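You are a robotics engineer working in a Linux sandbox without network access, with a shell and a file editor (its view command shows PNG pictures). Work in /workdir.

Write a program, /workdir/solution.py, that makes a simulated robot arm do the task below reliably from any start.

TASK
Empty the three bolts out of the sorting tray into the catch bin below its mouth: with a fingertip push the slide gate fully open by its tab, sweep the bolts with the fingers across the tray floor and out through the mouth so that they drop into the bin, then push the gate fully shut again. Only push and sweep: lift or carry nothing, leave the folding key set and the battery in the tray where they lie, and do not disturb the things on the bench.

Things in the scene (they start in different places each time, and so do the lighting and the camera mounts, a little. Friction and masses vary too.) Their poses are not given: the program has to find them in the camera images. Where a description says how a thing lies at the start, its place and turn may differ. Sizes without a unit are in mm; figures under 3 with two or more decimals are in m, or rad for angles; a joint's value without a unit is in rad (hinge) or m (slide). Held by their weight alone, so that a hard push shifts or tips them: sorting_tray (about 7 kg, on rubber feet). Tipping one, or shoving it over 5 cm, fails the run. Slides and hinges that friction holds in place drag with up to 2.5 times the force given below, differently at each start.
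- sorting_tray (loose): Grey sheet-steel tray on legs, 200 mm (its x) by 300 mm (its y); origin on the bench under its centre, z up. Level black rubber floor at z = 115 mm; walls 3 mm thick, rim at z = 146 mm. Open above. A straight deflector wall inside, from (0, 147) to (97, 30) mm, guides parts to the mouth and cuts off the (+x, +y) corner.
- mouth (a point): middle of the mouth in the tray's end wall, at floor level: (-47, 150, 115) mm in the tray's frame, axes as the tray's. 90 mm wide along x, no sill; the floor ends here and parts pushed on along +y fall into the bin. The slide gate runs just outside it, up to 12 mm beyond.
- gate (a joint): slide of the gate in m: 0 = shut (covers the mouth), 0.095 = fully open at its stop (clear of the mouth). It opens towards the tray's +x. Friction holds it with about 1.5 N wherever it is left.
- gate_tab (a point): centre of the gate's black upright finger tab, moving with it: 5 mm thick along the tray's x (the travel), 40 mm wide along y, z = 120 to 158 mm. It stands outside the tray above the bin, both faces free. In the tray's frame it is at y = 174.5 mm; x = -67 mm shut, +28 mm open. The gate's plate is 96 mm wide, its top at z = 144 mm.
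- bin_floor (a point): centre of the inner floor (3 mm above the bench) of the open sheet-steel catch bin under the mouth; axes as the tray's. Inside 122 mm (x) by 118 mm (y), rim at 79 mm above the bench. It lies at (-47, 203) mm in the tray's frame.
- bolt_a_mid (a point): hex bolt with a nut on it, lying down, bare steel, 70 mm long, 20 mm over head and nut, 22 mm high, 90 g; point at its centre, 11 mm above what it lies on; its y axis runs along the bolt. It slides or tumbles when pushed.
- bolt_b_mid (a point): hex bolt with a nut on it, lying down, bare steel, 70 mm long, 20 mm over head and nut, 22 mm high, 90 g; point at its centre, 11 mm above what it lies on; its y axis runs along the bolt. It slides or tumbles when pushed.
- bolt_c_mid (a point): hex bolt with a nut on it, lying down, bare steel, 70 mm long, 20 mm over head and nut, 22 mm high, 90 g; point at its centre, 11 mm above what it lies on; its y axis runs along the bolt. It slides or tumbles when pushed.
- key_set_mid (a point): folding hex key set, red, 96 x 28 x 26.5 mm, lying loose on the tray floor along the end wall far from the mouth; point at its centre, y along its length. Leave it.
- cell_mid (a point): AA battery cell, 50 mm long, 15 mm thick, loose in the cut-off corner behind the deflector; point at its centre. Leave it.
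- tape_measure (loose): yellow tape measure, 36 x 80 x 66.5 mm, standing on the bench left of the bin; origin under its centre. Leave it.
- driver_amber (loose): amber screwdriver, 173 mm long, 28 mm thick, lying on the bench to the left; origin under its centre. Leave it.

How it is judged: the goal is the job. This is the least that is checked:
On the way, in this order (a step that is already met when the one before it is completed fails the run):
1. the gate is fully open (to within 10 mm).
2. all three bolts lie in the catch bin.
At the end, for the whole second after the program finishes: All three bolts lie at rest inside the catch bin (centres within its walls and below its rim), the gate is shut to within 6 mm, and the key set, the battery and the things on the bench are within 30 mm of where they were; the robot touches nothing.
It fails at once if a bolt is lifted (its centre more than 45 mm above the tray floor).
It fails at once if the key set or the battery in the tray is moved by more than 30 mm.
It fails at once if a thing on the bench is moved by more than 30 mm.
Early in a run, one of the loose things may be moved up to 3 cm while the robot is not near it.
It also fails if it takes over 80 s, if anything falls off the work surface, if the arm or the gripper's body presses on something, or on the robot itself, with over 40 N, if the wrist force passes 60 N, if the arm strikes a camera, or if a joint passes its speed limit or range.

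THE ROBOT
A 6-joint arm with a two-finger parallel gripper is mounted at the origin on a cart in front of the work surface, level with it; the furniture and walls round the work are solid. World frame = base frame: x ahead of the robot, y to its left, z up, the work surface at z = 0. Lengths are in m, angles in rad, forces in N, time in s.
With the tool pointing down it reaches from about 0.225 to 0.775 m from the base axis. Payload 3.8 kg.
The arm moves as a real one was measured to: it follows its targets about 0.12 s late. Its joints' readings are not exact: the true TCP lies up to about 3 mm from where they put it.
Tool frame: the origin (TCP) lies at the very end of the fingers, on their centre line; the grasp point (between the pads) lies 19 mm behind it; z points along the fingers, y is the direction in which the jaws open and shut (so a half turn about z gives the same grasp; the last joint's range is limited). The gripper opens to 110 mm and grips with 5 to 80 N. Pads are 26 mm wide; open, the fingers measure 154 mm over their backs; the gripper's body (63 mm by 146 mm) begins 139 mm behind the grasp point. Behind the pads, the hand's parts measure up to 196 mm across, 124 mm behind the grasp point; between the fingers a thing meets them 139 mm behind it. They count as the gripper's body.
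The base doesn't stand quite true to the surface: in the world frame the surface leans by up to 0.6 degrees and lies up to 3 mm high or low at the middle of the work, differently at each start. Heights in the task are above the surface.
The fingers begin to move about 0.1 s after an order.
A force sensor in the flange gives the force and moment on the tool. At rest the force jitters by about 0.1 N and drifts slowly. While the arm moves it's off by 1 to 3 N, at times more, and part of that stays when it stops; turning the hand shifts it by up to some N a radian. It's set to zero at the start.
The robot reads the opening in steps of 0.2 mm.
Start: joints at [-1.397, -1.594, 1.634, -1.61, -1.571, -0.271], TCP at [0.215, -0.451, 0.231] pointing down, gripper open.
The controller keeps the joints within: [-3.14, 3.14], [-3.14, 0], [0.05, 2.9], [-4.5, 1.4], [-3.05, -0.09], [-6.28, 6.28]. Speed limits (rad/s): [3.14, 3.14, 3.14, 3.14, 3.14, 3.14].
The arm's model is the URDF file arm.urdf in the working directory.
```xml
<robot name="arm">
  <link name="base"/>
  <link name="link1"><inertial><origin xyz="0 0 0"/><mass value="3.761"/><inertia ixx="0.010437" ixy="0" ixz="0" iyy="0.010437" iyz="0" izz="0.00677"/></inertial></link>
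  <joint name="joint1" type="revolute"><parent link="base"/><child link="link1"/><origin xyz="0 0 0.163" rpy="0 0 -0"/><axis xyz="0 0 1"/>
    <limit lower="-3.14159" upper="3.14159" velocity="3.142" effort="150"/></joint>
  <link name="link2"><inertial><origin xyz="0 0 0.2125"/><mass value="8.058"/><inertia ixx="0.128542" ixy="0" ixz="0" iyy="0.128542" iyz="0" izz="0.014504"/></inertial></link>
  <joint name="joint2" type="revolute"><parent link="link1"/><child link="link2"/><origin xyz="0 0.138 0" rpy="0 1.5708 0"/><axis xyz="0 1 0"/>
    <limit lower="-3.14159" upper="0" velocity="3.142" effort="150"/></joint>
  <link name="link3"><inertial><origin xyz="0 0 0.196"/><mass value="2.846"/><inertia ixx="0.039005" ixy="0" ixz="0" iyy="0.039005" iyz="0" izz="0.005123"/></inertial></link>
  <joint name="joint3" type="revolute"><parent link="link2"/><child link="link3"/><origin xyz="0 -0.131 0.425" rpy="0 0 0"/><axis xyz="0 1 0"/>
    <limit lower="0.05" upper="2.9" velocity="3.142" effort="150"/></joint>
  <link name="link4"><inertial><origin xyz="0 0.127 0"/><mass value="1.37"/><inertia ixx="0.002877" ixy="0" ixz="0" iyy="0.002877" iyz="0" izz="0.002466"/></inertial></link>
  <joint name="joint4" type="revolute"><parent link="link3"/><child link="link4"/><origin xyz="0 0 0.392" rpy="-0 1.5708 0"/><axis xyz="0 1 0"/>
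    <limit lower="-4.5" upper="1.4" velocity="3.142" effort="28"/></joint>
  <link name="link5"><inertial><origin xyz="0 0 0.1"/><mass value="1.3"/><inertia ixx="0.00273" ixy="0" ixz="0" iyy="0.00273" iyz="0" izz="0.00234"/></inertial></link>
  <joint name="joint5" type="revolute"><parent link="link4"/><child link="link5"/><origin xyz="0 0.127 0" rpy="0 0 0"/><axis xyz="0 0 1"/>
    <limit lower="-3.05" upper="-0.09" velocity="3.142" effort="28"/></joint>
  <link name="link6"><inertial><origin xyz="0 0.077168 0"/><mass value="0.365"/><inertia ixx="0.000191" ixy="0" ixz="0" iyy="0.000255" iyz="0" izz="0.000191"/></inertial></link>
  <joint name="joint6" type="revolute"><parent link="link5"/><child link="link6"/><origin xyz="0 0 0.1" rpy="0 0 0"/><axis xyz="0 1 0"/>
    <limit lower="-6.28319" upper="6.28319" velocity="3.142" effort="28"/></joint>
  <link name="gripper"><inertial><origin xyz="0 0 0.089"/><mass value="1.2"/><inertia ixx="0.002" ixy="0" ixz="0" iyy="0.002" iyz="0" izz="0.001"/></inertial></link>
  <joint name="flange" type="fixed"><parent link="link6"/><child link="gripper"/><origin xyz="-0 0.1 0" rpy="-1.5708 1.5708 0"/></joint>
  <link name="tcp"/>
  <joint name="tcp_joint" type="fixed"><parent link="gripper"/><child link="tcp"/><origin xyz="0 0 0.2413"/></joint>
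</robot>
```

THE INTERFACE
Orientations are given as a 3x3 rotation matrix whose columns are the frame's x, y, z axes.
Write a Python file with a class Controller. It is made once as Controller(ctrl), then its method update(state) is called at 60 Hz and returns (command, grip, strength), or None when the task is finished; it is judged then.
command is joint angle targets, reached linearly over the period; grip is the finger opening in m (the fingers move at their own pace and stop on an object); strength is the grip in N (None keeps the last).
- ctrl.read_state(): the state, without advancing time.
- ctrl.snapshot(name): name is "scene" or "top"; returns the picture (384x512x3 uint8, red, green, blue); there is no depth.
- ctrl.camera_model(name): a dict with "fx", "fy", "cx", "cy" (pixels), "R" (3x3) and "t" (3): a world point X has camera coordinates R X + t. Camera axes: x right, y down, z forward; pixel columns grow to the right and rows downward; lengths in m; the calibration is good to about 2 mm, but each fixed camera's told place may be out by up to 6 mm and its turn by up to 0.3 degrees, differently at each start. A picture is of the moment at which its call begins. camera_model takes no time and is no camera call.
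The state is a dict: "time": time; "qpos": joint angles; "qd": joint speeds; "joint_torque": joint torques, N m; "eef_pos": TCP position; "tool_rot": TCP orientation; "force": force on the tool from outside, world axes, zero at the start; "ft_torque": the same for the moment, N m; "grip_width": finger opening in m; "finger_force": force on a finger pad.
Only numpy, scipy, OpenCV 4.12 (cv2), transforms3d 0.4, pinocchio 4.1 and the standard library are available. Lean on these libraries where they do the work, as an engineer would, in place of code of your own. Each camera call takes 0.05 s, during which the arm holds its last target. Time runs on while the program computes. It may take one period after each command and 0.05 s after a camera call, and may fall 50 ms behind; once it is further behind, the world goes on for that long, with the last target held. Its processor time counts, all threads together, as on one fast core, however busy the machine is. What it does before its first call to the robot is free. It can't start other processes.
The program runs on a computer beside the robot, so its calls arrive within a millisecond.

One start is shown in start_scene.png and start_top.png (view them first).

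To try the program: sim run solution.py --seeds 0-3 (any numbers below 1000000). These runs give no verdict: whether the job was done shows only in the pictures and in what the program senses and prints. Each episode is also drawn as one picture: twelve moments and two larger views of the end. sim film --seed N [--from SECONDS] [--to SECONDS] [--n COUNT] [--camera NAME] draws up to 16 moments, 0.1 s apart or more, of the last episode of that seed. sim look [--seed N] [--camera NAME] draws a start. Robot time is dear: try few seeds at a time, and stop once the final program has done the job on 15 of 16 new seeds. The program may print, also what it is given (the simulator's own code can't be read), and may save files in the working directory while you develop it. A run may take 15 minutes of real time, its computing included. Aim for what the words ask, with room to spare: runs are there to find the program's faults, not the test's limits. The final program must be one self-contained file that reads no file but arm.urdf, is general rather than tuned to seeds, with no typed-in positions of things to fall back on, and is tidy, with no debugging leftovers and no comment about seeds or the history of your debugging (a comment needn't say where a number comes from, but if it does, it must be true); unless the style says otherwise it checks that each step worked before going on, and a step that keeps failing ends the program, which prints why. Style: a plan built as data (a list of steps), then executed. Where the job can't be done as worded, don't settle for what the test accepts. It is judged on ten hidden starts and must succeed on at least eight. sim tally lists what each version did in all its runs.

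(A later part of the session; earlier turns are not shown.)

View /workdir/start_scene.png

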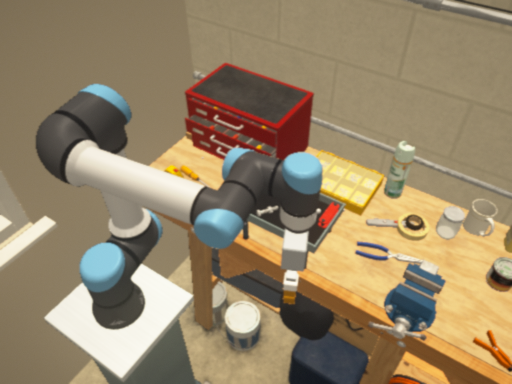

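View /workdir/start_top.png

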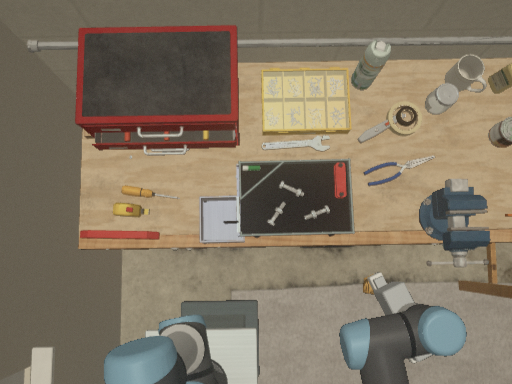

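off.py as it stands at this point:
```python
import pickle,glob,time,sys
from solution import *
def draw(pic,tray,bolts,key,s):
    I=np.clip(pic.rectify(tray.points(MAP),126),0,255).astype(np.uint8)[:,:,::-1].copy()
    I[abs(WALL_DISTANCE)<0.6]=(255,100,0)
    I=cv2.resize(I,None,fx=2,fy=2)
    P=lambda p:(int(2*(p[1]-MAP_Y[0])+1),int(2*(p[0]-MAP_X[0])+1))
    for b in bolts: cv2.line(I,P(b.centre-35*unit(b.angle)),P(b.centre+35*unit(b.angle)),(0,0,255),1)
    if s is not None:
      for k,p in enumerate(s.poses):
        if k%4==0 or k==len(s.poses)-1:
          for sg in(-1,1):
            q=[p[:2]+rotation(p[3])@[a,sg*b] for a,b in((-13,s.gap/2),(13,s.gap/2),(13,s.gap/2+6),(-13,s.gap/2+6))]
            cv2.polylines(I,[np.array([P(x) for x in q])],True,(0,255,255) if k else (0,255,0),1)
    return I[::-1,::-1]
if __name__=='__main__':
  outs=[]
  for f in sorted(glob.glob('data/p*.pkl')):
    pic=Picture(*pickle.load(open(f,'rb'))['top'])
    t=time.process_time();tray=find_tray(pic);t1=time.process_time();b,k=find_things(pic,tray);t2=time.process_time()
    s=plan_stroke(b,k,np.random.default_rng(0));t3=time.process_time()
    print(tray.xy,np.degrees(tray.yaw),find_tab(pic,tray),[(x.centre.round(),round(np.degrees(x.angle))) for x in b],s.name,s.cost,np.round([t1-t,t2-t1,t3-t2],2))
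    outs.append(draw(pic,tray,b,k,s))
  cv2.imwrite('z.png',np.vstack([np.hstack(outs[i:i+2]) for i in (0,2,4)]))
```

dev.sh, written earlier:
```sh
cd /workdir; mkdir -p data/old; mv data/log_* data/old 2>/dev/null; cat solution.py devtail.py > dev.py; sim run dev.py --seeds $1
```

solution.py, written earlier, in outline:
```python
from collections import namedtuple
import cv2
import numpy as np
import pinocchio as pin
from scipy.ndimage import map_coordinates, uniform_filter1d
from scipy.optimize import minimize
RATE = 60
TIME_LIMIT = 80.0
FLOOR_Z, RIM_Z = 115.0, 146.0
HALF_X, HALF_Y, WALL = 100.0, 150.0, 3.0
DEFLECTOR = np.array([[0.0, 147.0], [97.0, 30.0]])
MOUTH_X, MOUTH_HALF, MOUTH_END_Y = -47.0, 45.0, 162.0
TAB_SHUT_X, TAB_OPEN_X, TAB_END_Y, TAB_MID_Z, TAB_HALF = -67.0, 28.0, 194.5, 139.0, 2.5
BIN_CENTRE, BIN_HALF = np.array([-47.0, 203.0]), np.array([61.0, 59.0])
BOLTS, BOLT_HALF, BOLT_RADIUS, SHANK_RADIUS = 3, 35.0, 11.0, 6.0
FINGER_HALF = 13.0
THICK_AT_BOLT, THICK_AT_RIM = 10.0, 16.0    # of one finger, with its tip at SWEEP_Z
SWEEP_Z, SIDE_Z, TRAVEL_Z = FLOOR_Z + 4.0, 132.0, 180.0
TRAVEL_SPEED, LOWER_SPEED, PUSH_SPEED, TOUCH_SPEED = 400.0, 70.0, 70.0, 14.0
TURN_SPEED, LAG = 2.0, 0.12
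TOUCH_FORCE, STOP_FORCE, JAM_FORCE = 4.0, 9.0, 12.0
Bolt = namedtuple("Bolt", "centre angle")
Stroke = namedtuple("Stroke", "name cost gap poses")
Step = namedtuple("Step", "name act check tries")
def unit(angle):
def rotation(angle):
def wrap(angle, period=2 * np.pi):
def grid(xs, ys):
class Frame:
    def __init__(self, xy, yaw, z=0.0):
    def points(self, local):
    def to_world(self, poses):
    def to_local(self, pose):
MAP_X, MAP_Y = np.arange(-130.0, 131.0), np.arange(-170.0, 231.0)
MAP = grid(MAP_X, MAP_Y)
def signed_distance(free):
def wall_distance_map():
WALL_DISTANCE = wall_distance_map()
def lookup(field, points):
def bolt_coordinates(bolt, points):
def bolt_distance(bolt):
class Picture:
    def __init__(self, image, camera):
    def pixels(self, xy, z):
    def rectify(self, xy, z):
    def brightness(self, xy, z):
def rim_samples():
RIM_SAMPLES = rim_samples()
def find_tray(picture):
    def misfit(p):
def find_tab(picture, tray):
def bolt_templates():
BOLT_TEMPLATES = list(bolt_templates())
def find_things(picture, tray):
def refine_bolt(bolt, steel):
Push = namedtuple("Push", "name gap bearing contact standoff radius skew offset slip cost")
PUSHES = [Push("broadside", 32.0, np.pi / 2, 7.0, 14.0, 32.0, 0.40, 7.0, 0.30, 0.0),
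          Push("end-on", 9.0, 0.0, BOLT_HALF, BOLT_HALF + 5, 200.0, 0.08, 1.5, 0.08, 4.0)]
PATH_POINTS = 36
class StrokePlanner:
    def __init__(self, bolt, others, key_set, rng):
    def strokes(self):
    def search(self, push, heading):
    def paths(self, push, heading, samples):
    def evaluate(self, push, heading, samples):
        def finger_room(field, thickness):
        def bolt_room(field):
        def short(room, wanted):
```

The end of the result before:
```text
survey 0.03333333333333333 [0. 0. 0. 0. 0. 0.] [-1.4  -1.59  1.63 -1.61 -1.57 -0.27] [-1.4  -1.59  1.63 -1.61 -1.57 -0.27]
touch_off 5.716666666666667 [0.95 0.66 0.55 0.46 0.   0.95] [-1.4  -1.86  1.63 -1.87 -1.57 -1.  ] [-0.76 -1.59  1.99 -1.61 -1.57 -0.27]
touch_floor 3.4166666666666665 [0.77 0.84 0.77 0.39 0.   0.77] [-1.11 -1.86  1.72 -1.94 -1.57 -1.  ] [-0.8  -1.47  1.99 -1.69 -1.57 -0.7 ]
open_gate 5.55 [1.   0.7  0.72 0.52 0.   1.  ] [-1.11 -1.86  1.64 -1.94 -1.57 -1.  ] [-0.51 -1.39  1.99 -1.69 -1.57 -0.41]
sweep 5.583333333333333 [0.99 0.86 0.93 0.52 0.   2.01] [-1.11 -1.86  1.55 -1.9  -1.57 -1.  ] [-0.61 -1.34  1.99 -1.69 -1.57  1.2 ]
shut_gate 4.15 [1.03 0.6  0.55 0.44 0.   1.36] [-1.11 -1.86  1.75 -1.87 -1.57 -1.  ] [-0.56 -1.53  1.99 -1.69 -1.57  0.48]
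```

```bash
cd /workdir; bash dev.sh 0
```

```text
seed 0: ran (46.39 s, 1.12 s of it while the program computed)
  peaks (forces smoothed over 0.04 s; joint_speed as a share of its limit): {'wrist_N': 11.04, 'joint_speed': 0.88}
  printed:
    0.0 look [ 513.6 -330.4] -5.78 tab -65.0 [(-31, 44, 88), (34, 16, 33), (-40, -35, 27)]
       2.00-3.33 met (limit 4) [-13.8  -1.9   1.4]
       5.52-7.02 met (limit 4) [4.  3.2 1.2]
    8.5 look [ 513.6 -330.4] -5.78 tab -65.1 [(-31, 44, 88), (-40, -35, 27), (34, 16, 33)]
       10.35-11.42 met (limit 4) [-9.6 -2.1  6.6]
       13.07-15.23 met (limit 9) [-17.7  -0.3   4.9]
    16.9 look [ 513.6 -330.4] -5.8 tab 28.4 [(-31, 44, 88), (34, 16, 33), (-40, -35, 27)]
       stroke broadside 3.4 [ -3.8  45.9 119.    3.1]
       19.18-20.29 met (limit 12) [ 3.4 -2.4  1. ]
    21.4 look [ 513.6 -330.4] -5.79 tab 28.4 [(34, 16, 33), (-40, -35, 27), (-56, 87, 3)]
       stroke broadside 0.8 [-56.2  57.4 119.    1.5]
    26.3 look [ 513.6 -330.4] -5.79 tab 28.4 [(34, 16, 33), (-40, -35, 27)]
       stroke broadside 1.4 [ 49.6  -6.9 119.    2.2]
    32.9 look [ 513.6 -330.4] -5.8 tab 28.3 [(-40, -35, 27)]
       stroke broadside 1.6 [-28.5 -61.5 119.    2. ]
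    39.6 look [ 513.6 -330.4] -5.81 tab 28.3 []
       41.27-43.46 met (limit 9) [ 15.3 -17.2  -4.7]
    45.0 look [ 513.7 -330.4] -5.79 tab -66.7 []
    Done: the bolts are in the bin and the gate is shut.
    corr [-2.3  0.1  1.9]
seed 0 drawn, picture: /workdir/pics/film_9_0.png
1 run
```

```bash
cd /workdir; cat > lg.py <<'E'
import pickle,glob,sys,numpy as np
L=pickle.load(open(sorted(glob.glob('data/log_*'))[int(sys.argv[1])],'rb'));S=np.array(L['st'])
np.set_printoptions(linewidth=200,suppress=True,precision=2)
for a in sys.argv[2:]:
    t0,t1,k=map(float,a.split(','));print(S[(S[:,0]>t0)&(S[:,0]<t1)][::int(k),:12]);print()
E
python lg.py 0 3.2,3.6,1 6.9,7.2,1 11.3,11.6,1 15.1,15.5,1 19.8,20.5,2 43.3,43.7,1
python - <<'E'
import pickle,glob,numpy as np,cv2
L=pickle.load(open(sorted(glob.glob('data/log_*'))[0],'rb'));S=np.array(L['st'])
I=np.full((600,1800,3),255,np.uint8)
for f in range(-20,21,5): cv2.line(I,(0,300-f*12),(1800,300-f*12),(220,220,220))
for t in range(0,50,5): cv2.line(I,(t*36,0),(t*36,600),(220,220,220))
for k,c in enumerate([(0,0,255),(0,160,0),(255,0,0)]): cv2.polylines(I,[np.c_[S[:,0]*36,300-12*S[:,8+k]].astype(np.int32)],False,c)
cv2.imwrite('z.png',I)
E
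```

View /workdir/pics/film_9_0.png

View /workdir/z.png

```text
[[   3.22  407.77 -219.2   132.01  409.6  -219.37  132.      3.04   -8.2    -3.01    0.16    0.44]
 [   3.23  408.06 -219.2   132.03  409.84 -219.39  132.      3.04   -8.08   -2.98   -0.56    0.44]
 [   3.25  408.24 -219.24  132.    410.07 -219.42  132.      3.04   -8.08   -2.85    0.17    0.44]
 [   3.27  408.48 -219.26  132.02  410.3  -219.44  132.      3.04   -8.67   -2.48    0.36    0.44]
 [   3.28  408.65 -219.28  131.99  410.53 -219.47  132.      3.04  -10.29   -2.46    0.32    0.44]
 [   3.3   408.79 -219.28  131.95  410.76 -219.49  132.      3.04  -11.42   -2.3     0.48    0.44]
 [   3.32  408.94 -219.32  131.95  408.94 -219.32  131.95    3.04  -12.47   -2.52    0.95    0.44]
 [   3.33  409.04 -219.34  131.91  408.94 -219.32  131.95    3.04  -13.78   -1.92    1.44    0.44]
 [   3.35  409.15 -219.36  131.9   408.75 -219.3   131.95    3.04  -14.54   -1.92    2.53    0.44]
 [   3.37  409.15 -219.35  131.85  408.38 -219.26  131.95    3.04  -14.79   -2.02    2.49    0.44]
 [   3.38  409.07 -219.38  131.81  407.81 -219.21  131.95    3.04  -14.36   -1.76    2.25    0.44]
 [   3.4   409.   -219.39  131.85  407.1  -219.13  131.95    3.04  -13.63   -1.97    2.45    0.44]
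 [   3.42  408.85 -219.33  131.8   406.39 -219.06  131.95    3.04  -12.64   -2.02    2.02    0.44]
 [   3.43  408.71 -219.38  131.84  405.68 -218.99  131.95    3.04  -11.33   -2.21    1.75    0.44]
 [   3.45  408.55 -219.32  131.89  404.96 -218.92  131.95    3.04   -9.94   -2.48    1.09    0.44]
 [   3.47  408.28 -219.28  131.87  404.44 -218.87  131.95    3.04   -8.6    -2.49    0.06    0.44]
 [   3.48  407.98 -219.25  131.94  404.11 -218.83  131.95    3.04   -7.87   -2.19    0.04    0.44]
 [   3.5   407.57 -219.21  131.9   403.97 -218.82  131.95    3.04   -7.67   -2.25   -0.27    0.44]
 [   3.52  407.09 -219.15  131.92  403.97 -218.82  131.95    3.04   -7.99   -2.26   -0.45    0.44]
 [   3.53  406.6  -219.1   131.92  403.97 -218.82  131.95    3.04   -7.89   -2.26   -0.68    0.44]
 [   3.55  406.11 -219.05  131.94  403.97 -218.82  131.95    3.04   -8.21   -2.89   -0.45    0.44]
 [   3.57  405.67 -219.    131.93  403.97 -218.82  131.95    3.04   -8.54   -3.04   -0.11    0.44]
 [   3.58  405.3  -218.97  131.95  403.97 -218.82  131.95    3.04   -8.53   -2.69   -0.1     0.44]]

[[   6.92  467.59 -116.24  131.99  467.4  -118.08  132.      1.47    3.53   -1.51    0.15    0.44]
 [   6.93  467.56 -116.46  131.99  467.38 -118.31  132.      1.47    4.05   -1.4     0.27    0.44]
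 [   6.95  467.55 -116.71  132.02  467.36 -118.54  132.      1.47    3.83   -1.44    0.25    0.44]
 [   6.97  467.49 -116.97  132.    467.33 -118.77  132.      1.47    3.75   -1.71   -0.05    0.44]
 [   6.98  467.49 -117.17  131.98  467.31 -119.01  132.      1.47    4.07    0.19    0.38    0.44]
 [   7.    467.49 -117.27  131.98  467.49 -117.27  131.98    1.47    4.1     2.18    0.68    0.44]
 [   7.02  467.46 -117.35  131.96  467.49 -117.27  131.98    1.47    4.03    3.19    1.18    0.44]
 [   7.03  467.48 -117.45  131.97  467.51 -117.08  131.98    1.47    4.29    3.57    1.68    0.44]
 [   7.05  467.47 -117.45  131.96  467.55 -116.7   131.98    1.47    4.09    3.62    2.      0.44]
 [   7.07  467.49 -117.33  131.92  467.6  -116.13  131.98    1.47    3.9     3.18    1.84    0.44]
 [   7.08  467.52 -117.21  131.96  467.68 -115.42  131.98    1.47    4.19    2.33    1.31    0.44]
 [   7.1   467.52 -117.18  131.98  467.75 -114.71  131.98    1.47    4.      1.5     1.1     0.44]
 [   7.12  467.54 -117.06  131.99  467.82 -114.    131.98    1.47    3.89    0.03    0.65    0.44]
 [   7.13  467.55 -116.86  131.98  467.89 -113.29  131.98    1.47    3.61   -1.43    0.36    0.44]
 [   7.15  467.55 -116.65  131.95  467.94 -112.77  131.98    1.47    3.96   -2.06    0.2     0.44]
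 [   7.17  467.58 -116.36  131.98  467.98 -112.44  131.98    1.47    4.02   -1.7     0.64    0.44]
 [   7.18  467.6  -115.9   131.95  467.99 -112.29  131.98    1.47    3.64   -1.72    0.26    0.44]]

[[  11.32  448.69 -273.66  118.01  448.69 -273.65  116.17    3.04   -8.73   -3.04   -0.03    0.44]
 [  11.33  448.67 -273.66  117.76  448.69 -273.65  115.93    3.04   -8.69   -2.81   -0.11    0.44]
 [  11.35  448.69 -273.63  117.51  448.69 -273.65  115.7     3.04   -8.6    -2.72    0.04    0.44]
 [  11.37  448.7  -273.68  117.31  448.69 -273.65  115.47    3.04   -8.74   -2.7     0.81    0.44]
 [  11.38  448.71 -273.64  117.07  448.69 -273.65  115.23    3.04   -8.91   -2.6     2.84    0.44]
 [  11.4   448.75 -273.73  116.93  448.75 -273.73  116.93    3.04   -9.15   -2.17    5.05    0.44]
 [  11.42  448.79 -273.73  116.74  448.75 -273.73  116.93    3.04   -9.63   -2.05    6.57    0.44]
 [  11.43  448.79 -273.78  116.64  448.75 -273.73  117.12    3.04   -9.78   -1.03    8.11    0.44]
 [  11.45  448.83 -273.75  116.61  448.75 -273.73  117.5     3.04  -10.16   -0.96    8.32    0.44]
 [  11.47  448.81 -273.78  116.67  448.75 -273.73  118.07    3.04  -10.19   -1.04    7.47    0.44]
 [  11.48  448.79 -273.79  116.75  448.75 -273.73  118.79    3.04   -9.95   -0.97    6.12    0.44]
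 [  11.5   448.81 -273.72  116.9   448.75 -273.73  119.5     3.04   -9.8    -1.21    4.24    0.44]
 [  11.52  448.74 -273.71  117.01  448.75 -273.73  120.21    3.04   -9.45   -1.6     2.87    0.44]
 [  11.53  448.75 -273.72  117.28  448.75 -273.73  120.93    3.04   -9.1    -2.19    1.28    0.44]
 [  11.55  448.73 -273.71  117.54  448.75 -273.73  121.45    3.04   -8.23   -2.28   -0.47    0.44]
 [  11.57  448.71 -273.65  117.85  448.75 -273.73  121.79    3.04   -8.42   -2.38   -0.59    0.44]
 [  11.58  448.69 -273.65  118.26  448.75 -273.73  121.93    3.04   -8.31   -2.44   -0.69    0.44]]

[[  15.12  541.35 -151.7   133.85  543.4  -152.07  133.93    3.04  -10.89   -1.26    0.97    0.44]
 [  15.13  541.6  -151.71  133.86  543.62 -152.09  133.93    3.04  -11.42   -1.1     0.93    0.44]
 [  15.15  541.83 -151.73  133.86  543.83 -152.11  133.93    3.04  -11.56   -1.06    0.8     0.44]
 [  15.17  542.06 -151.8   133.9   544.02 -152.13  133.93    3.04  -11.4    -1.      1.01    0.44]
 [  15.18  542.25 -151.81  133.86  544.19 -152.15  133.93    3.04  -11.15   -0.88    1.37    0.44]
 [  15.2   542.41 -151.82  133.83  544.34 -152.16  133.93    3.04  -14.75   -0.77    2.48    0.44]
 [  15.22  542.53 -151.82  133.82  542.53 -151.82  133.82    3.04  -16.2    -0.29    3.81    0.44]
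 [  15.23  542.62 -151.84  133.78  542.53 -151.82  133.82    3.04  -17.67   -0.28    4.94    0.44]
 [  15.25  542.63 -151.85  133.76  542.34 -151.8   133.82    3.04  -18.84    0.45    6.27    0.44]
 [  15.27  542.65 -151.83  133.77  541.96 -151.77  133.82    3.04  -18.16   -0.23    5.31    0.44]
 [  15.28  542.59 -151.81  133.75  541.39 -151.71  133.82    3.04  -16.76   -0.5     4.5     0.44]
 [  15.3   542.49 -151.83  133.75  540.63 -151.63  133.82    3.04  -15.34   -1.15    3.51    0.44]
 [  15.32  542.37 -151.88  133.69  539.68 -151.54  133.82    3.04  -13.73   -1.72    2.84    0.44]
 [  15.33  542.27 -151.83  133.75  538.55 -151.42  133.82    3.04  -11.83   -1.87    1.58    0.44]
 [  15.35  542.12 -151.83  133.78  537.41 -151.31  133.82    3.04   -9.35   -2.82    0.64    0.44]
 [  15.37  541.9  -151.77  133.82  536.46 -151.21  133.82    3.04   -7.53   -2.9    -0.1     0.44]
 [  15.38  541.45 -151.71  133.74  535.7  -151.13  133.82    3.04   -7.64   -3.24   -0.04    0.44]
 [  15.4   540.94 -151.69  133.75  535.14 -151.08  133.82    3.04   -7.51   -2.97    0.39    0.44]
 [  15.42  540.29 -151.63  133.77  534.76 -151.04  133.82    3.04   -8.21   -3.17    0.64    0.44]
 [  15.43  539.59 -151.56  133.79  534.57 -151.02  133.82    3.04   -7.74   -2.8    -0.15    0.44]
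 [  15.45  538.84 -151.47  133.79  534.57 -151.02  133.82    3.04   -7.7    -2.15    0.37    0.44]
 [  15.47  538.12 -151.4   133.83  534.57 -151.02  133.82    3.04   -8.43   -2.66   -0.15    0.44]
 [  15.48  537.4  -151.29  133.79  534.57 -151.02  133.82    3.04   -9.01   -2.59    0.46    0.44]]

[[  19.81  485.92 -281.38  120.98  478.59 -277.26  120.93    2.14   -3.17   -1.     -0.75   31.9 ]
 [  19.84  483.99 -280.47  120.95  476.9  -275.88  120.93    2.08   -3.93   -1.73   -1.47   31.9 ]
 [  19.88  482.14 -279.41  120.98  475.28 -274.41  120.93    2.01   -3.61   -1.99   -1.56   31.9 ]
 [  19.91  480.33 -278.28  120.96  473.71 -272.83  120.93    1.94   -2.08   -1.36   -0.     31.9 ]
 [  19.94  478.59 -277.02  120.98  472.19 -271.17  120.93    1.88   -1.68   -1.39   -0.35   31.9 ]
 [  19.98  476.87 -275.66  120.95  470.74 -269.41  120.93    1.81   -0.3    -1.89   -0.05   31.9 ]
 [  20.01  475.25 -274.17  120.95  469.37 -267.58  120.93    1.75    0.25   -0.49   -0.89   31.9 ]
 [  20.04  473.71 -272.61  121.    468.14 -265.65  120.93    1.69   -0.24   -1.55   -0.11   31.9 ]
 [  20.07  472.24 -270.91  120.97  467.08 -263.62  120.93    1.63    1.98   -0.83   -1.18   31.9 ]
 [  20.11  470.81 -269.17  120.98  466.2  -261.52  120.93    1.58    3.03   -3.07    0.03   31.9 ]
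 [  20.14  469.51 -267.34  121.01  465.52 -259.34  120.93    1.54    2.49   -3.31   -0.03   31.9 ]
 [  20.18  468.33 -265.42  120.98  465.02 -257.1   120.93    1.51    2.26   -2.95    1.26   31.9 ]
 [  20.21  467.3  -263.41  121.01  464.72 -254.81  120.93    1.48    1.7    -2.15    1.1    31.9 ]
 [  20.24  466.51 -261.32  121.01  464.55 -252.49  120.93    1.46    2.04   -2.73    0.16   31.9 ]
 [  20.27  465.86 -259.15  121.01  465.86 -259.15  121.01    1.45    3.92   -3.7     0.17   31.9 ]
 [  20.31  465.35 -257.06  121.03  465.86 -259.15  121.4     1.45    3.12   -0.03   -0.45   31.9 ]
 [  20.34  465.28 -256.31  121.09  465.86 -259.15  122.58    1.45    3.55   -0.75   -0.39   31.9 ]
 [  20.38  465.39 -256.89  121.21  465.86 -259.15  124.54    1.45    4.26   -2.18   -0.74   31.9 ]
 [  20.41  465.52 -257.61  121.55  465.86 -259.15  127.29    1.45    3.98   -1.73   -0.79   31.9 ]
 [  20.44  465.59 -258.19  122.4   465.86 -259.15  130.82    1.45    4.24   -1.66   -0.86   31.9 ]
 [  20.48  465.59 -258.5   123.79  465.86 -259.15  135.13    1.45    3.81   -2.14   -1.33   31.9 ]]

[[  43.31  479.67 -145.84  134.17  477.55 -145.37  133.93   -0.1     7.62  -16.44    0.65    0.44]
 [  43.33  479.48 -145.78  134.12  477.31 -145.35  133.93   -0.1     7.61  -15.69    0.35    0.44]
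 [  43.34  479.2  -145.74  134.13  477.08 -145.32  133.93   -0.1     7.2   -15.73    0.29    0.44]
 [  43.36  478.98 -145.73  134.14  476.85 -145.3   133.93   -0.1     7.42  -15.26    0.33    0.44]
 [  43.38  478.74 -145.69  134.14  476.63 -145.28  133.93   -0.1     7.46  -15.54    0.06    0.44]
 [  43.39  478.53 -145.68  134.15  476.42 -145.26  133.93   -0.1     7.49  -15.57   -0.21    0.44]
 [  43.41  478.3  -145.63  134.13  476.24 -145.24  133.93   -0.1     9.58  -16.05   -0.9     0.44]
 [  43.42  478.18 -145.67  134.16  476.07 -145.22  133.93   -0.1    11.83  -16.63   -2.25    0.44]
 [  43.44  478.11 -145.64  134.19  478.11 -145.64  134.19   -0.1    13.67  -17.08   -3.75    0.44]
 [  43.46  478.05 -145.65  134.25  478.11 -145.64  134.19   -0.1    15.26  -17.24   -4.74    0.44]
 [  43.48  478.01 -145.65  134.27  478.3  -145.66  134.19   -0.1    16.33  -17.63   -5.57    0.44]
 [  43.49  478.03 -145.66  134.3   478.68 -145.7   134.19   -0.1    15.65  -17.24   -5.39    0.44]
 [  43.51  478.11 -145.68  134.31  479.25 -145.76  134.19   -0.1    13.95  -16.52   -4.51    0.44]
 [  43.52  478.2  -145.65  134.33  480.   -145.84  134.19   -0.1    12.17  -16.06   -3.38    0.44]
 [  43.54  478.27 -145.61  134.31  480.95 -145.93  134.19   -0.1    10.59  -15.44   -2.94    0.44]
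 [  43.56  478.41 -145.62  134.29  482.09 -146.05  134.19   -0.1     8.68  -14.57   -1.7     0.44]
 [  43.58  478.55 -145.69  134.3   483.23 -146.16  134.19   -0.1     6.    -14.34   -0.65    0.44]
 [  43.59  478.74 -145.68  134.26  484.17 -146.26  134.19   -0.1     4.03  -13.83   -0.49    0.44]
 [  43.61  479.09 -145.71  134.19  484.93 -146.34  134.19   -0.1     4.03  -14.16   -0.13    0.44]
 [  43.62  479.61 -145.76  134.11  485.5  -146.4   134.19   -0.1     4.16  -13.85    0.01    0.44]
 [  43.64  480.28 -145.82  134.16  485.88 -146.43  134.19   -0.1     4.82  -14.41    0.24    0.44]
 [  43.66  481.03 -145.92  134.19  486.07 -146.45  134.19   -0.1     4.62  -14.17    0.53    0.44]
 [  43.67  481.81 -145.99  134.22  486.07 -146.45  134.19   -0.1     5.36  -14.36    0.55    0.44]
 [  43.69  482.54 -146.07  134.2   486.07 -146.45  134.19   -0.1     5.28  -14.26    0.42    0.44]]
```

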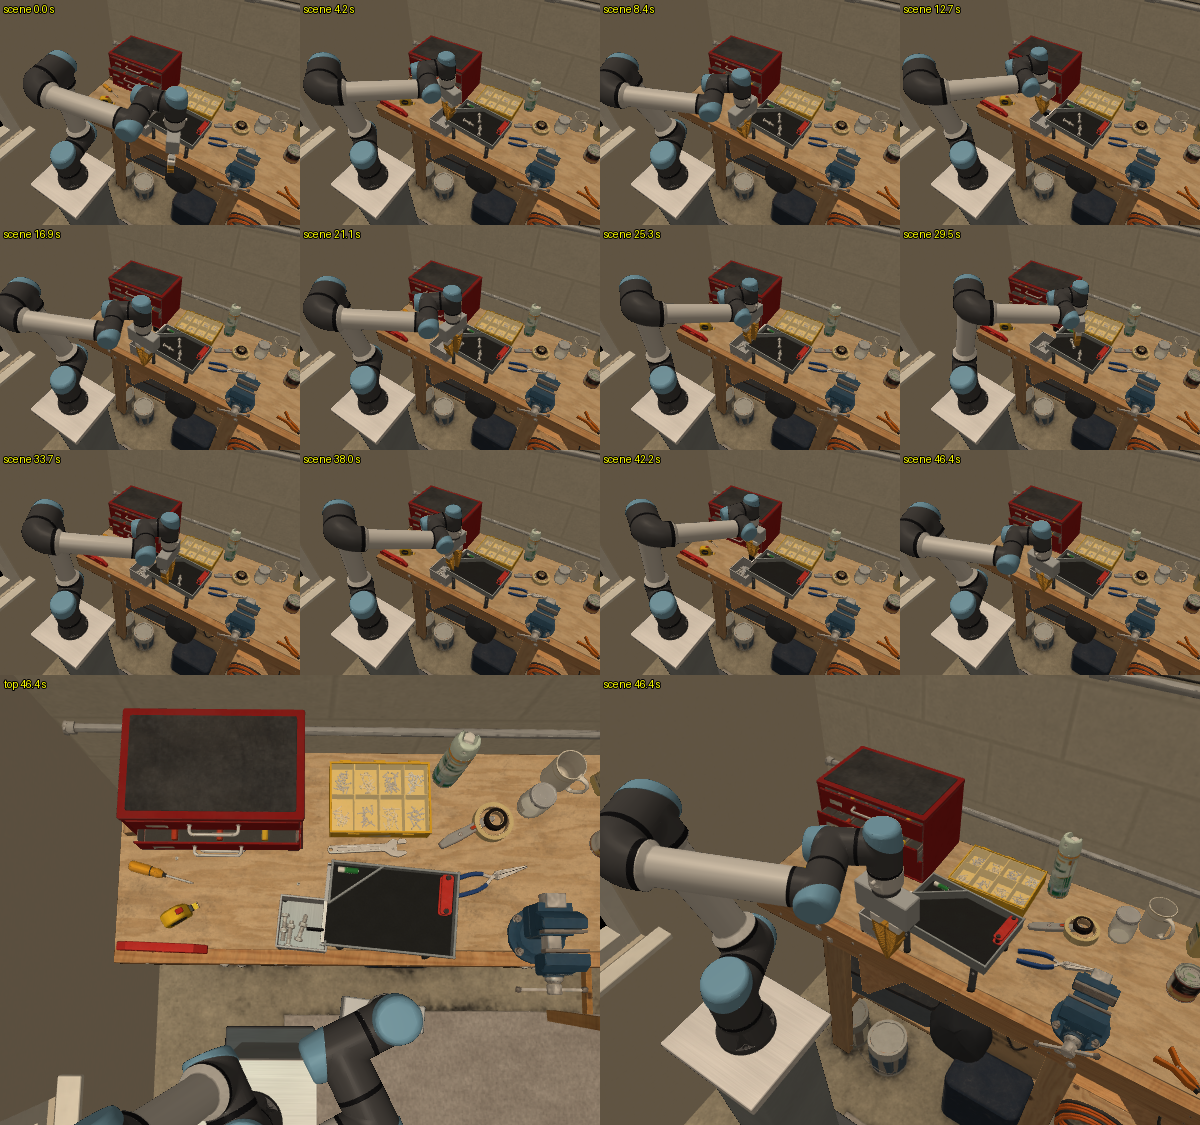

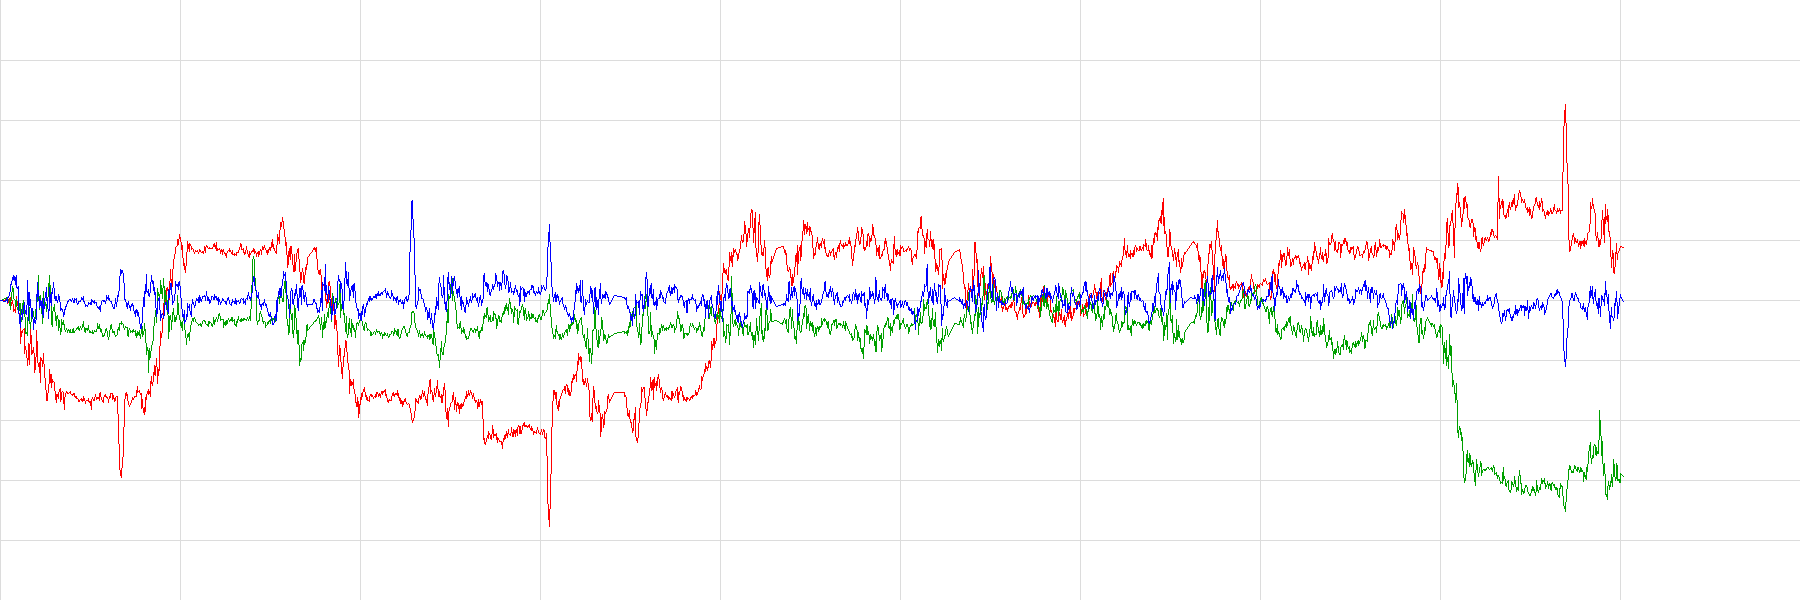

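```bash
cd /workdir; cat > vl.py <<'E'
import pickle,glob,sys
from off import *
rows=[]
fs=sorted(glob.glob('data/log_*'))
for k in map(int,sys.argv[1:]):
    L=pickle.load(open(fs[k],'rb'));S=np.array(L['st']);i=abs(S[:,12:]).max(1).argmax();print(S[i,0],S[i,12:])
    st=dict(L['strokes']);ims=[]
    for n,(t,im,cam,xy,yaw) in enumerate(L['looks']):
        if n<min(st,default=0): continue
        pic=Picture(im,cam);tr=Frame(xy,yaw)
        I=draw(pic,tr,[],None,Stroke(*st[n]) if n in st else None)
        B=np.clip(pic.rectify(tr.points(grid(np.arange(-130,131,.5),np.arange(130,275,.5))),10),0,255).astype(np.uint8)[::-1,::-1,::-1]
        rows.append(cv2.resize(np.hstack([B,I]),None,fx=.55,fy=.55,interpolation=cv2.INTER_AREA))
while len(rows)%3: rows.append(rows[0]*0)
cv2.imwrite('z.png',np.vstack([np.hstack(rows[i:i+3]) for i in range(0,len(rows),3)]))
E
python vl.py 0
python - <<'E'
import pickle,glob,numpy as np
d=pickle.load(open(sorted(glob.glob('data/p*.pkl'))[0],'rb'))
import cv2
cv2.imwrite('z2.png',cv2.resize(np.hstack([d['top'][0][:200,50:300,::-1],d['scene'][0][30:230,150:400,::-1]]),None,fx=3,fy=3))
E
```

View /workdir/z.png

View /workdir/z2.png

```text
40.2583 [ 8.79068081e-01  6.18329008e-01 -5.13039567e-01 -1.02894831e-01
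 -1.51763186e-05  2.76647880e+00]
```

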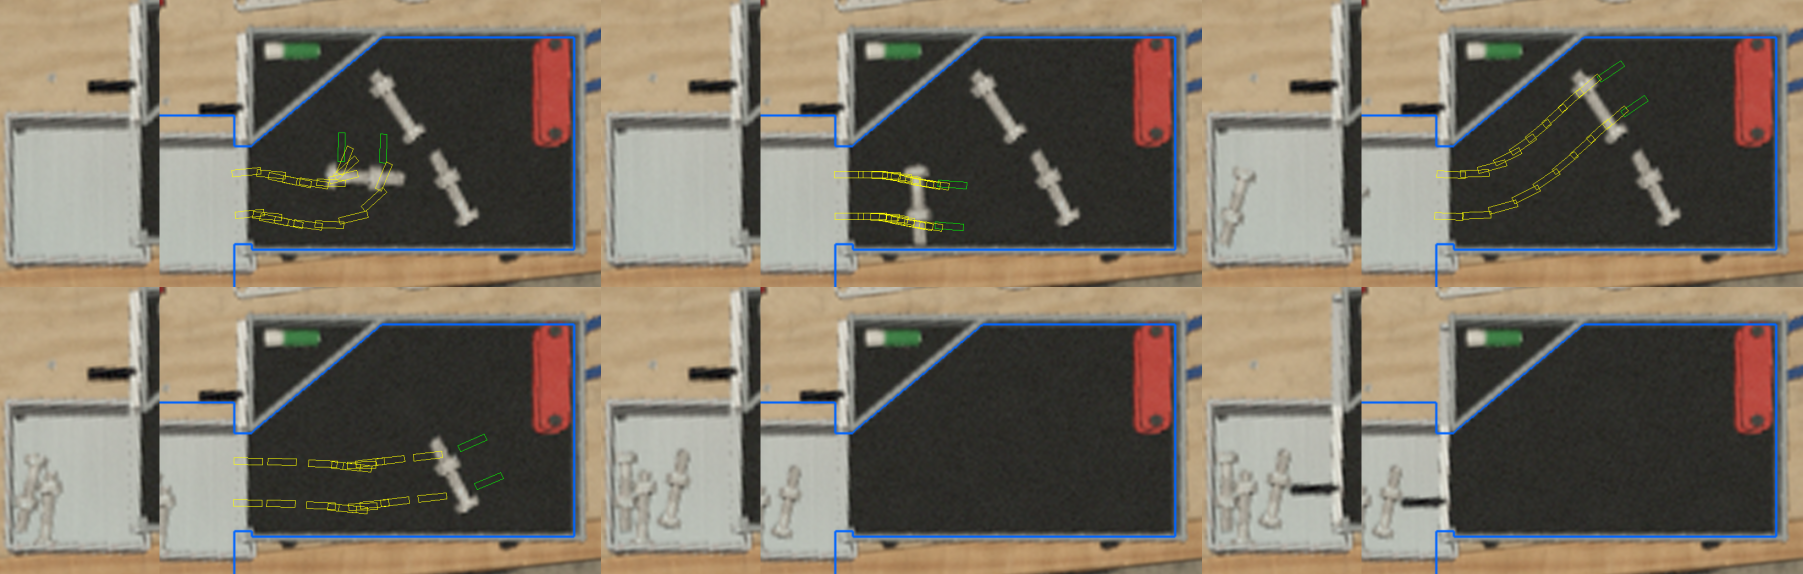

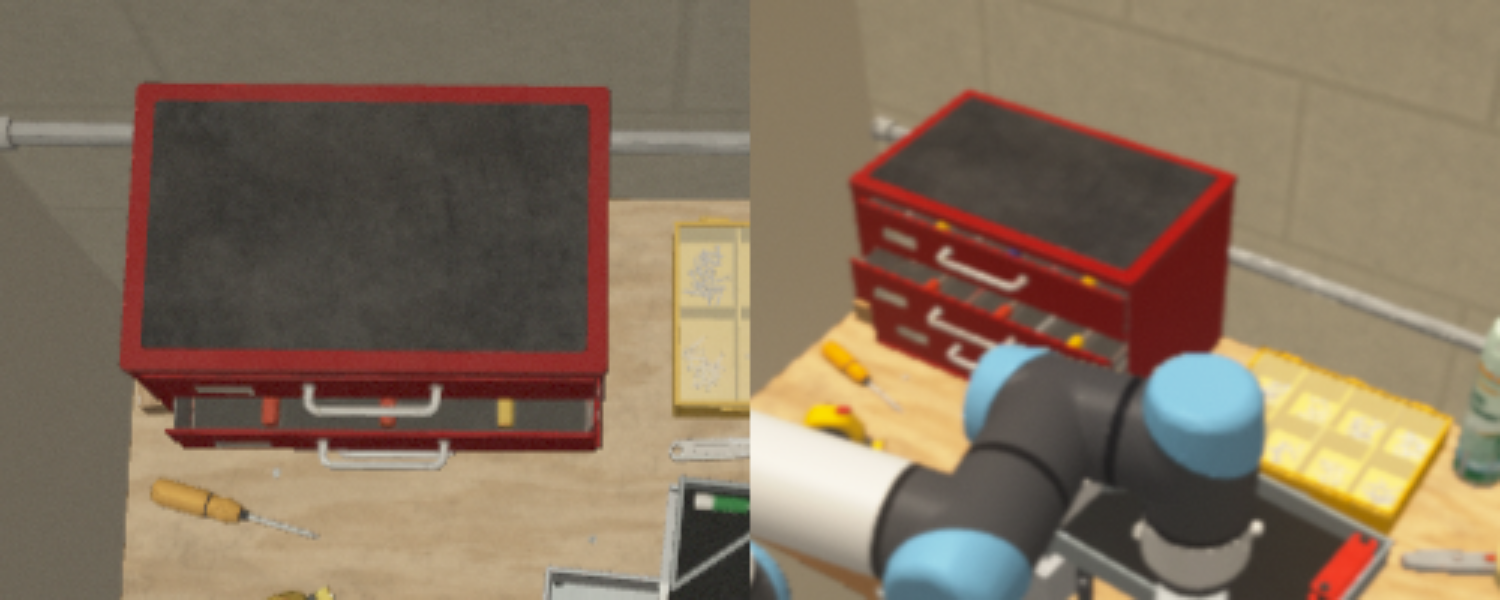

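```bash
cd /workdir; cat > cm.py <<'E'
from solution import *
import multiprocessing as mp, sys
key=(abs(MAP[...,0]-48)<48)&(abs(MAP[...,1]+127)<15)
def f(a):
    b=Bolt(np.array(a[:2],float),np.radians(a[2]))
    if (lookup(WALL_DISTANCE,b.centre+np.array([-27,27])[:,None]*unit(b.angle))<8).any(): return '    .'
    s=plan_stroke([b],key,np.random.default_rng(0));return '%4d%s'%(min(s.cost,999),s.name[0])
cv2.setNumThreads(1)
with mp.Pool(4) as p:
  for y,xs in ((125,(-85,-70,-55,-40,-25)),(95,(-85,-70,-60,-50,-35,-10,10)),(60,(-85,-75,-65,-57,-50,-40,0,25,45)),(10,(30,50,65,80)),(-45,(-85,-75,-65,-57,-50,50,75)),(-80,(-70,-50,30))):
    print('y',y,'   ',''.join('%5d'%a for a in range(0,180,15)))
    for x in xs: print('  x%4d '%x,''.join(p.map(f,[(x,y,a) for a in range(0,180,15)])))
E
OMP_NUM_THREADS=1 python cm.py
```

```text
y 125         0   15   30   45   60   75   90  105  120  135  150  165
  x -85      .    .    .    .    .    .    .    .    .    .    .    .
  x -70      .    .    .    .  22b  25b   4e   6e  27e    .    .    .
  x -55     1b   1b   2b   3b   5b   4e   4e   4e   5e  10e   1b   0b
  x -40     0b   0b   0b   1b   1b   3b   4e   4e   4e   3b   1b   1b
  x -25     5b    .    .    .   4b   5e   4e   4e   4e   5e  10b   7b
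y 95         0   15   30   45   60   75   90  105  120  135  150  165
  x -85      .    .    .    .    .    .  65b    .    .    .    .    .
  x -70      .    .    .    .  18b  22b   4e   7e  26e    .    .    .
  x -60     1b   1b   2b   3b   6b   5e   4e   4e   9e  31b   2b   1b
  x -50     0b   0b   1b   1b   2b   4b   4e   4e   5e   3b   1b   0b
  x -35     0b   0b   0b   0b   1b   2b   2b   4e   4b   2b   1b   0b
  x -10     2b   2b   1b   1b   1b   3b   7e   5e   5e   5e   6b   4b
  x  10      .    .    .    .    .    .    .  16e   8e   8e  27b    .
y 60         0   15   30   45   60   75   90  105  120  135  150  165
  x -85      .    .    .    .    .    .  66b    .    .    .    .    .
  x -75      .    .    .    .  32b  34b  16e  14e  28e    .    .    .
  x -65      .    .   6b   8b  11b  17b   4e   5e  15e  42b  57b    .
  x -57     0b   1b   2b   2b   4b   5e   4e   5e   9e  32b   2b   1b
  x -50     0b   0b   1b   1b   2b   4b   4b   4e   6e   3b   1b   0b
  x -40     0b   0b   0b   1b   1b   2b   3b   2b   2b   1b   1b   0b
  x   0     1b   1b   1b   1b   1b   1b   2b   2b   2b   3b   2b   1b
  x  25     4b   2b    .    .   2b  46b  26e   9e   5e   5e  11b   6b
  x  45      .    .    .    .    .    .    .    .  22e  42b  37b    .
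y 10         0   15   30   45   60   75   90  105  120  135  150  165
  x  30     1b   1b   1b   1b   1b   1b   1b   1b   2b   2b   2b   1b
  x  50     2b   1b   2b   4b   9b  30b  14e   7e  12b   6b   4b   2b
  x  65      .    .  13b  13b  13b  46b  28e  30b  22b  14b  10b    .
  x  80      .    .    .    .    .    .    .  61b    .    .    .    .
y -45         0   15   30   45   60   75   90  105  120  135  150  165
  x -85      .    .    .    .    .    .  69b    .    .    .    .    .
  x -75      .    .    .    .  34b  41b  15e  17e  31e    .    .    .
  x -65      .    .   4b   7b  11b  19b   5e   6e  16e  42e  65b    .
  x -57     1b   1b   2b   3b   5b   6e   5e   5e  10e  30e   2b   1b
  x -50     1b   1b   1b   2b   3b   4b   2b   5e   8e   3b   2b   1b
  x  50     1b   1b   2b   4b  18b  12b   2b   5b   3b   2b   2b   2b
  x  75      .    .    .    .    .  43b  36b  30b    .    .    .    .
y -80         0   15   30   45   60   75   90  105  120  135  150  165
  x -70      .    .    .    .  22b  28b  32b  39b  46b    .    .    .
  x -50     1b   1b   2b   2b   3b   5b   2b  15b  22b   4b   2b   1b
  x  30    23b  31b  38b  17b  11b   8b   7b   7b   8b   9b  12b  17b
```

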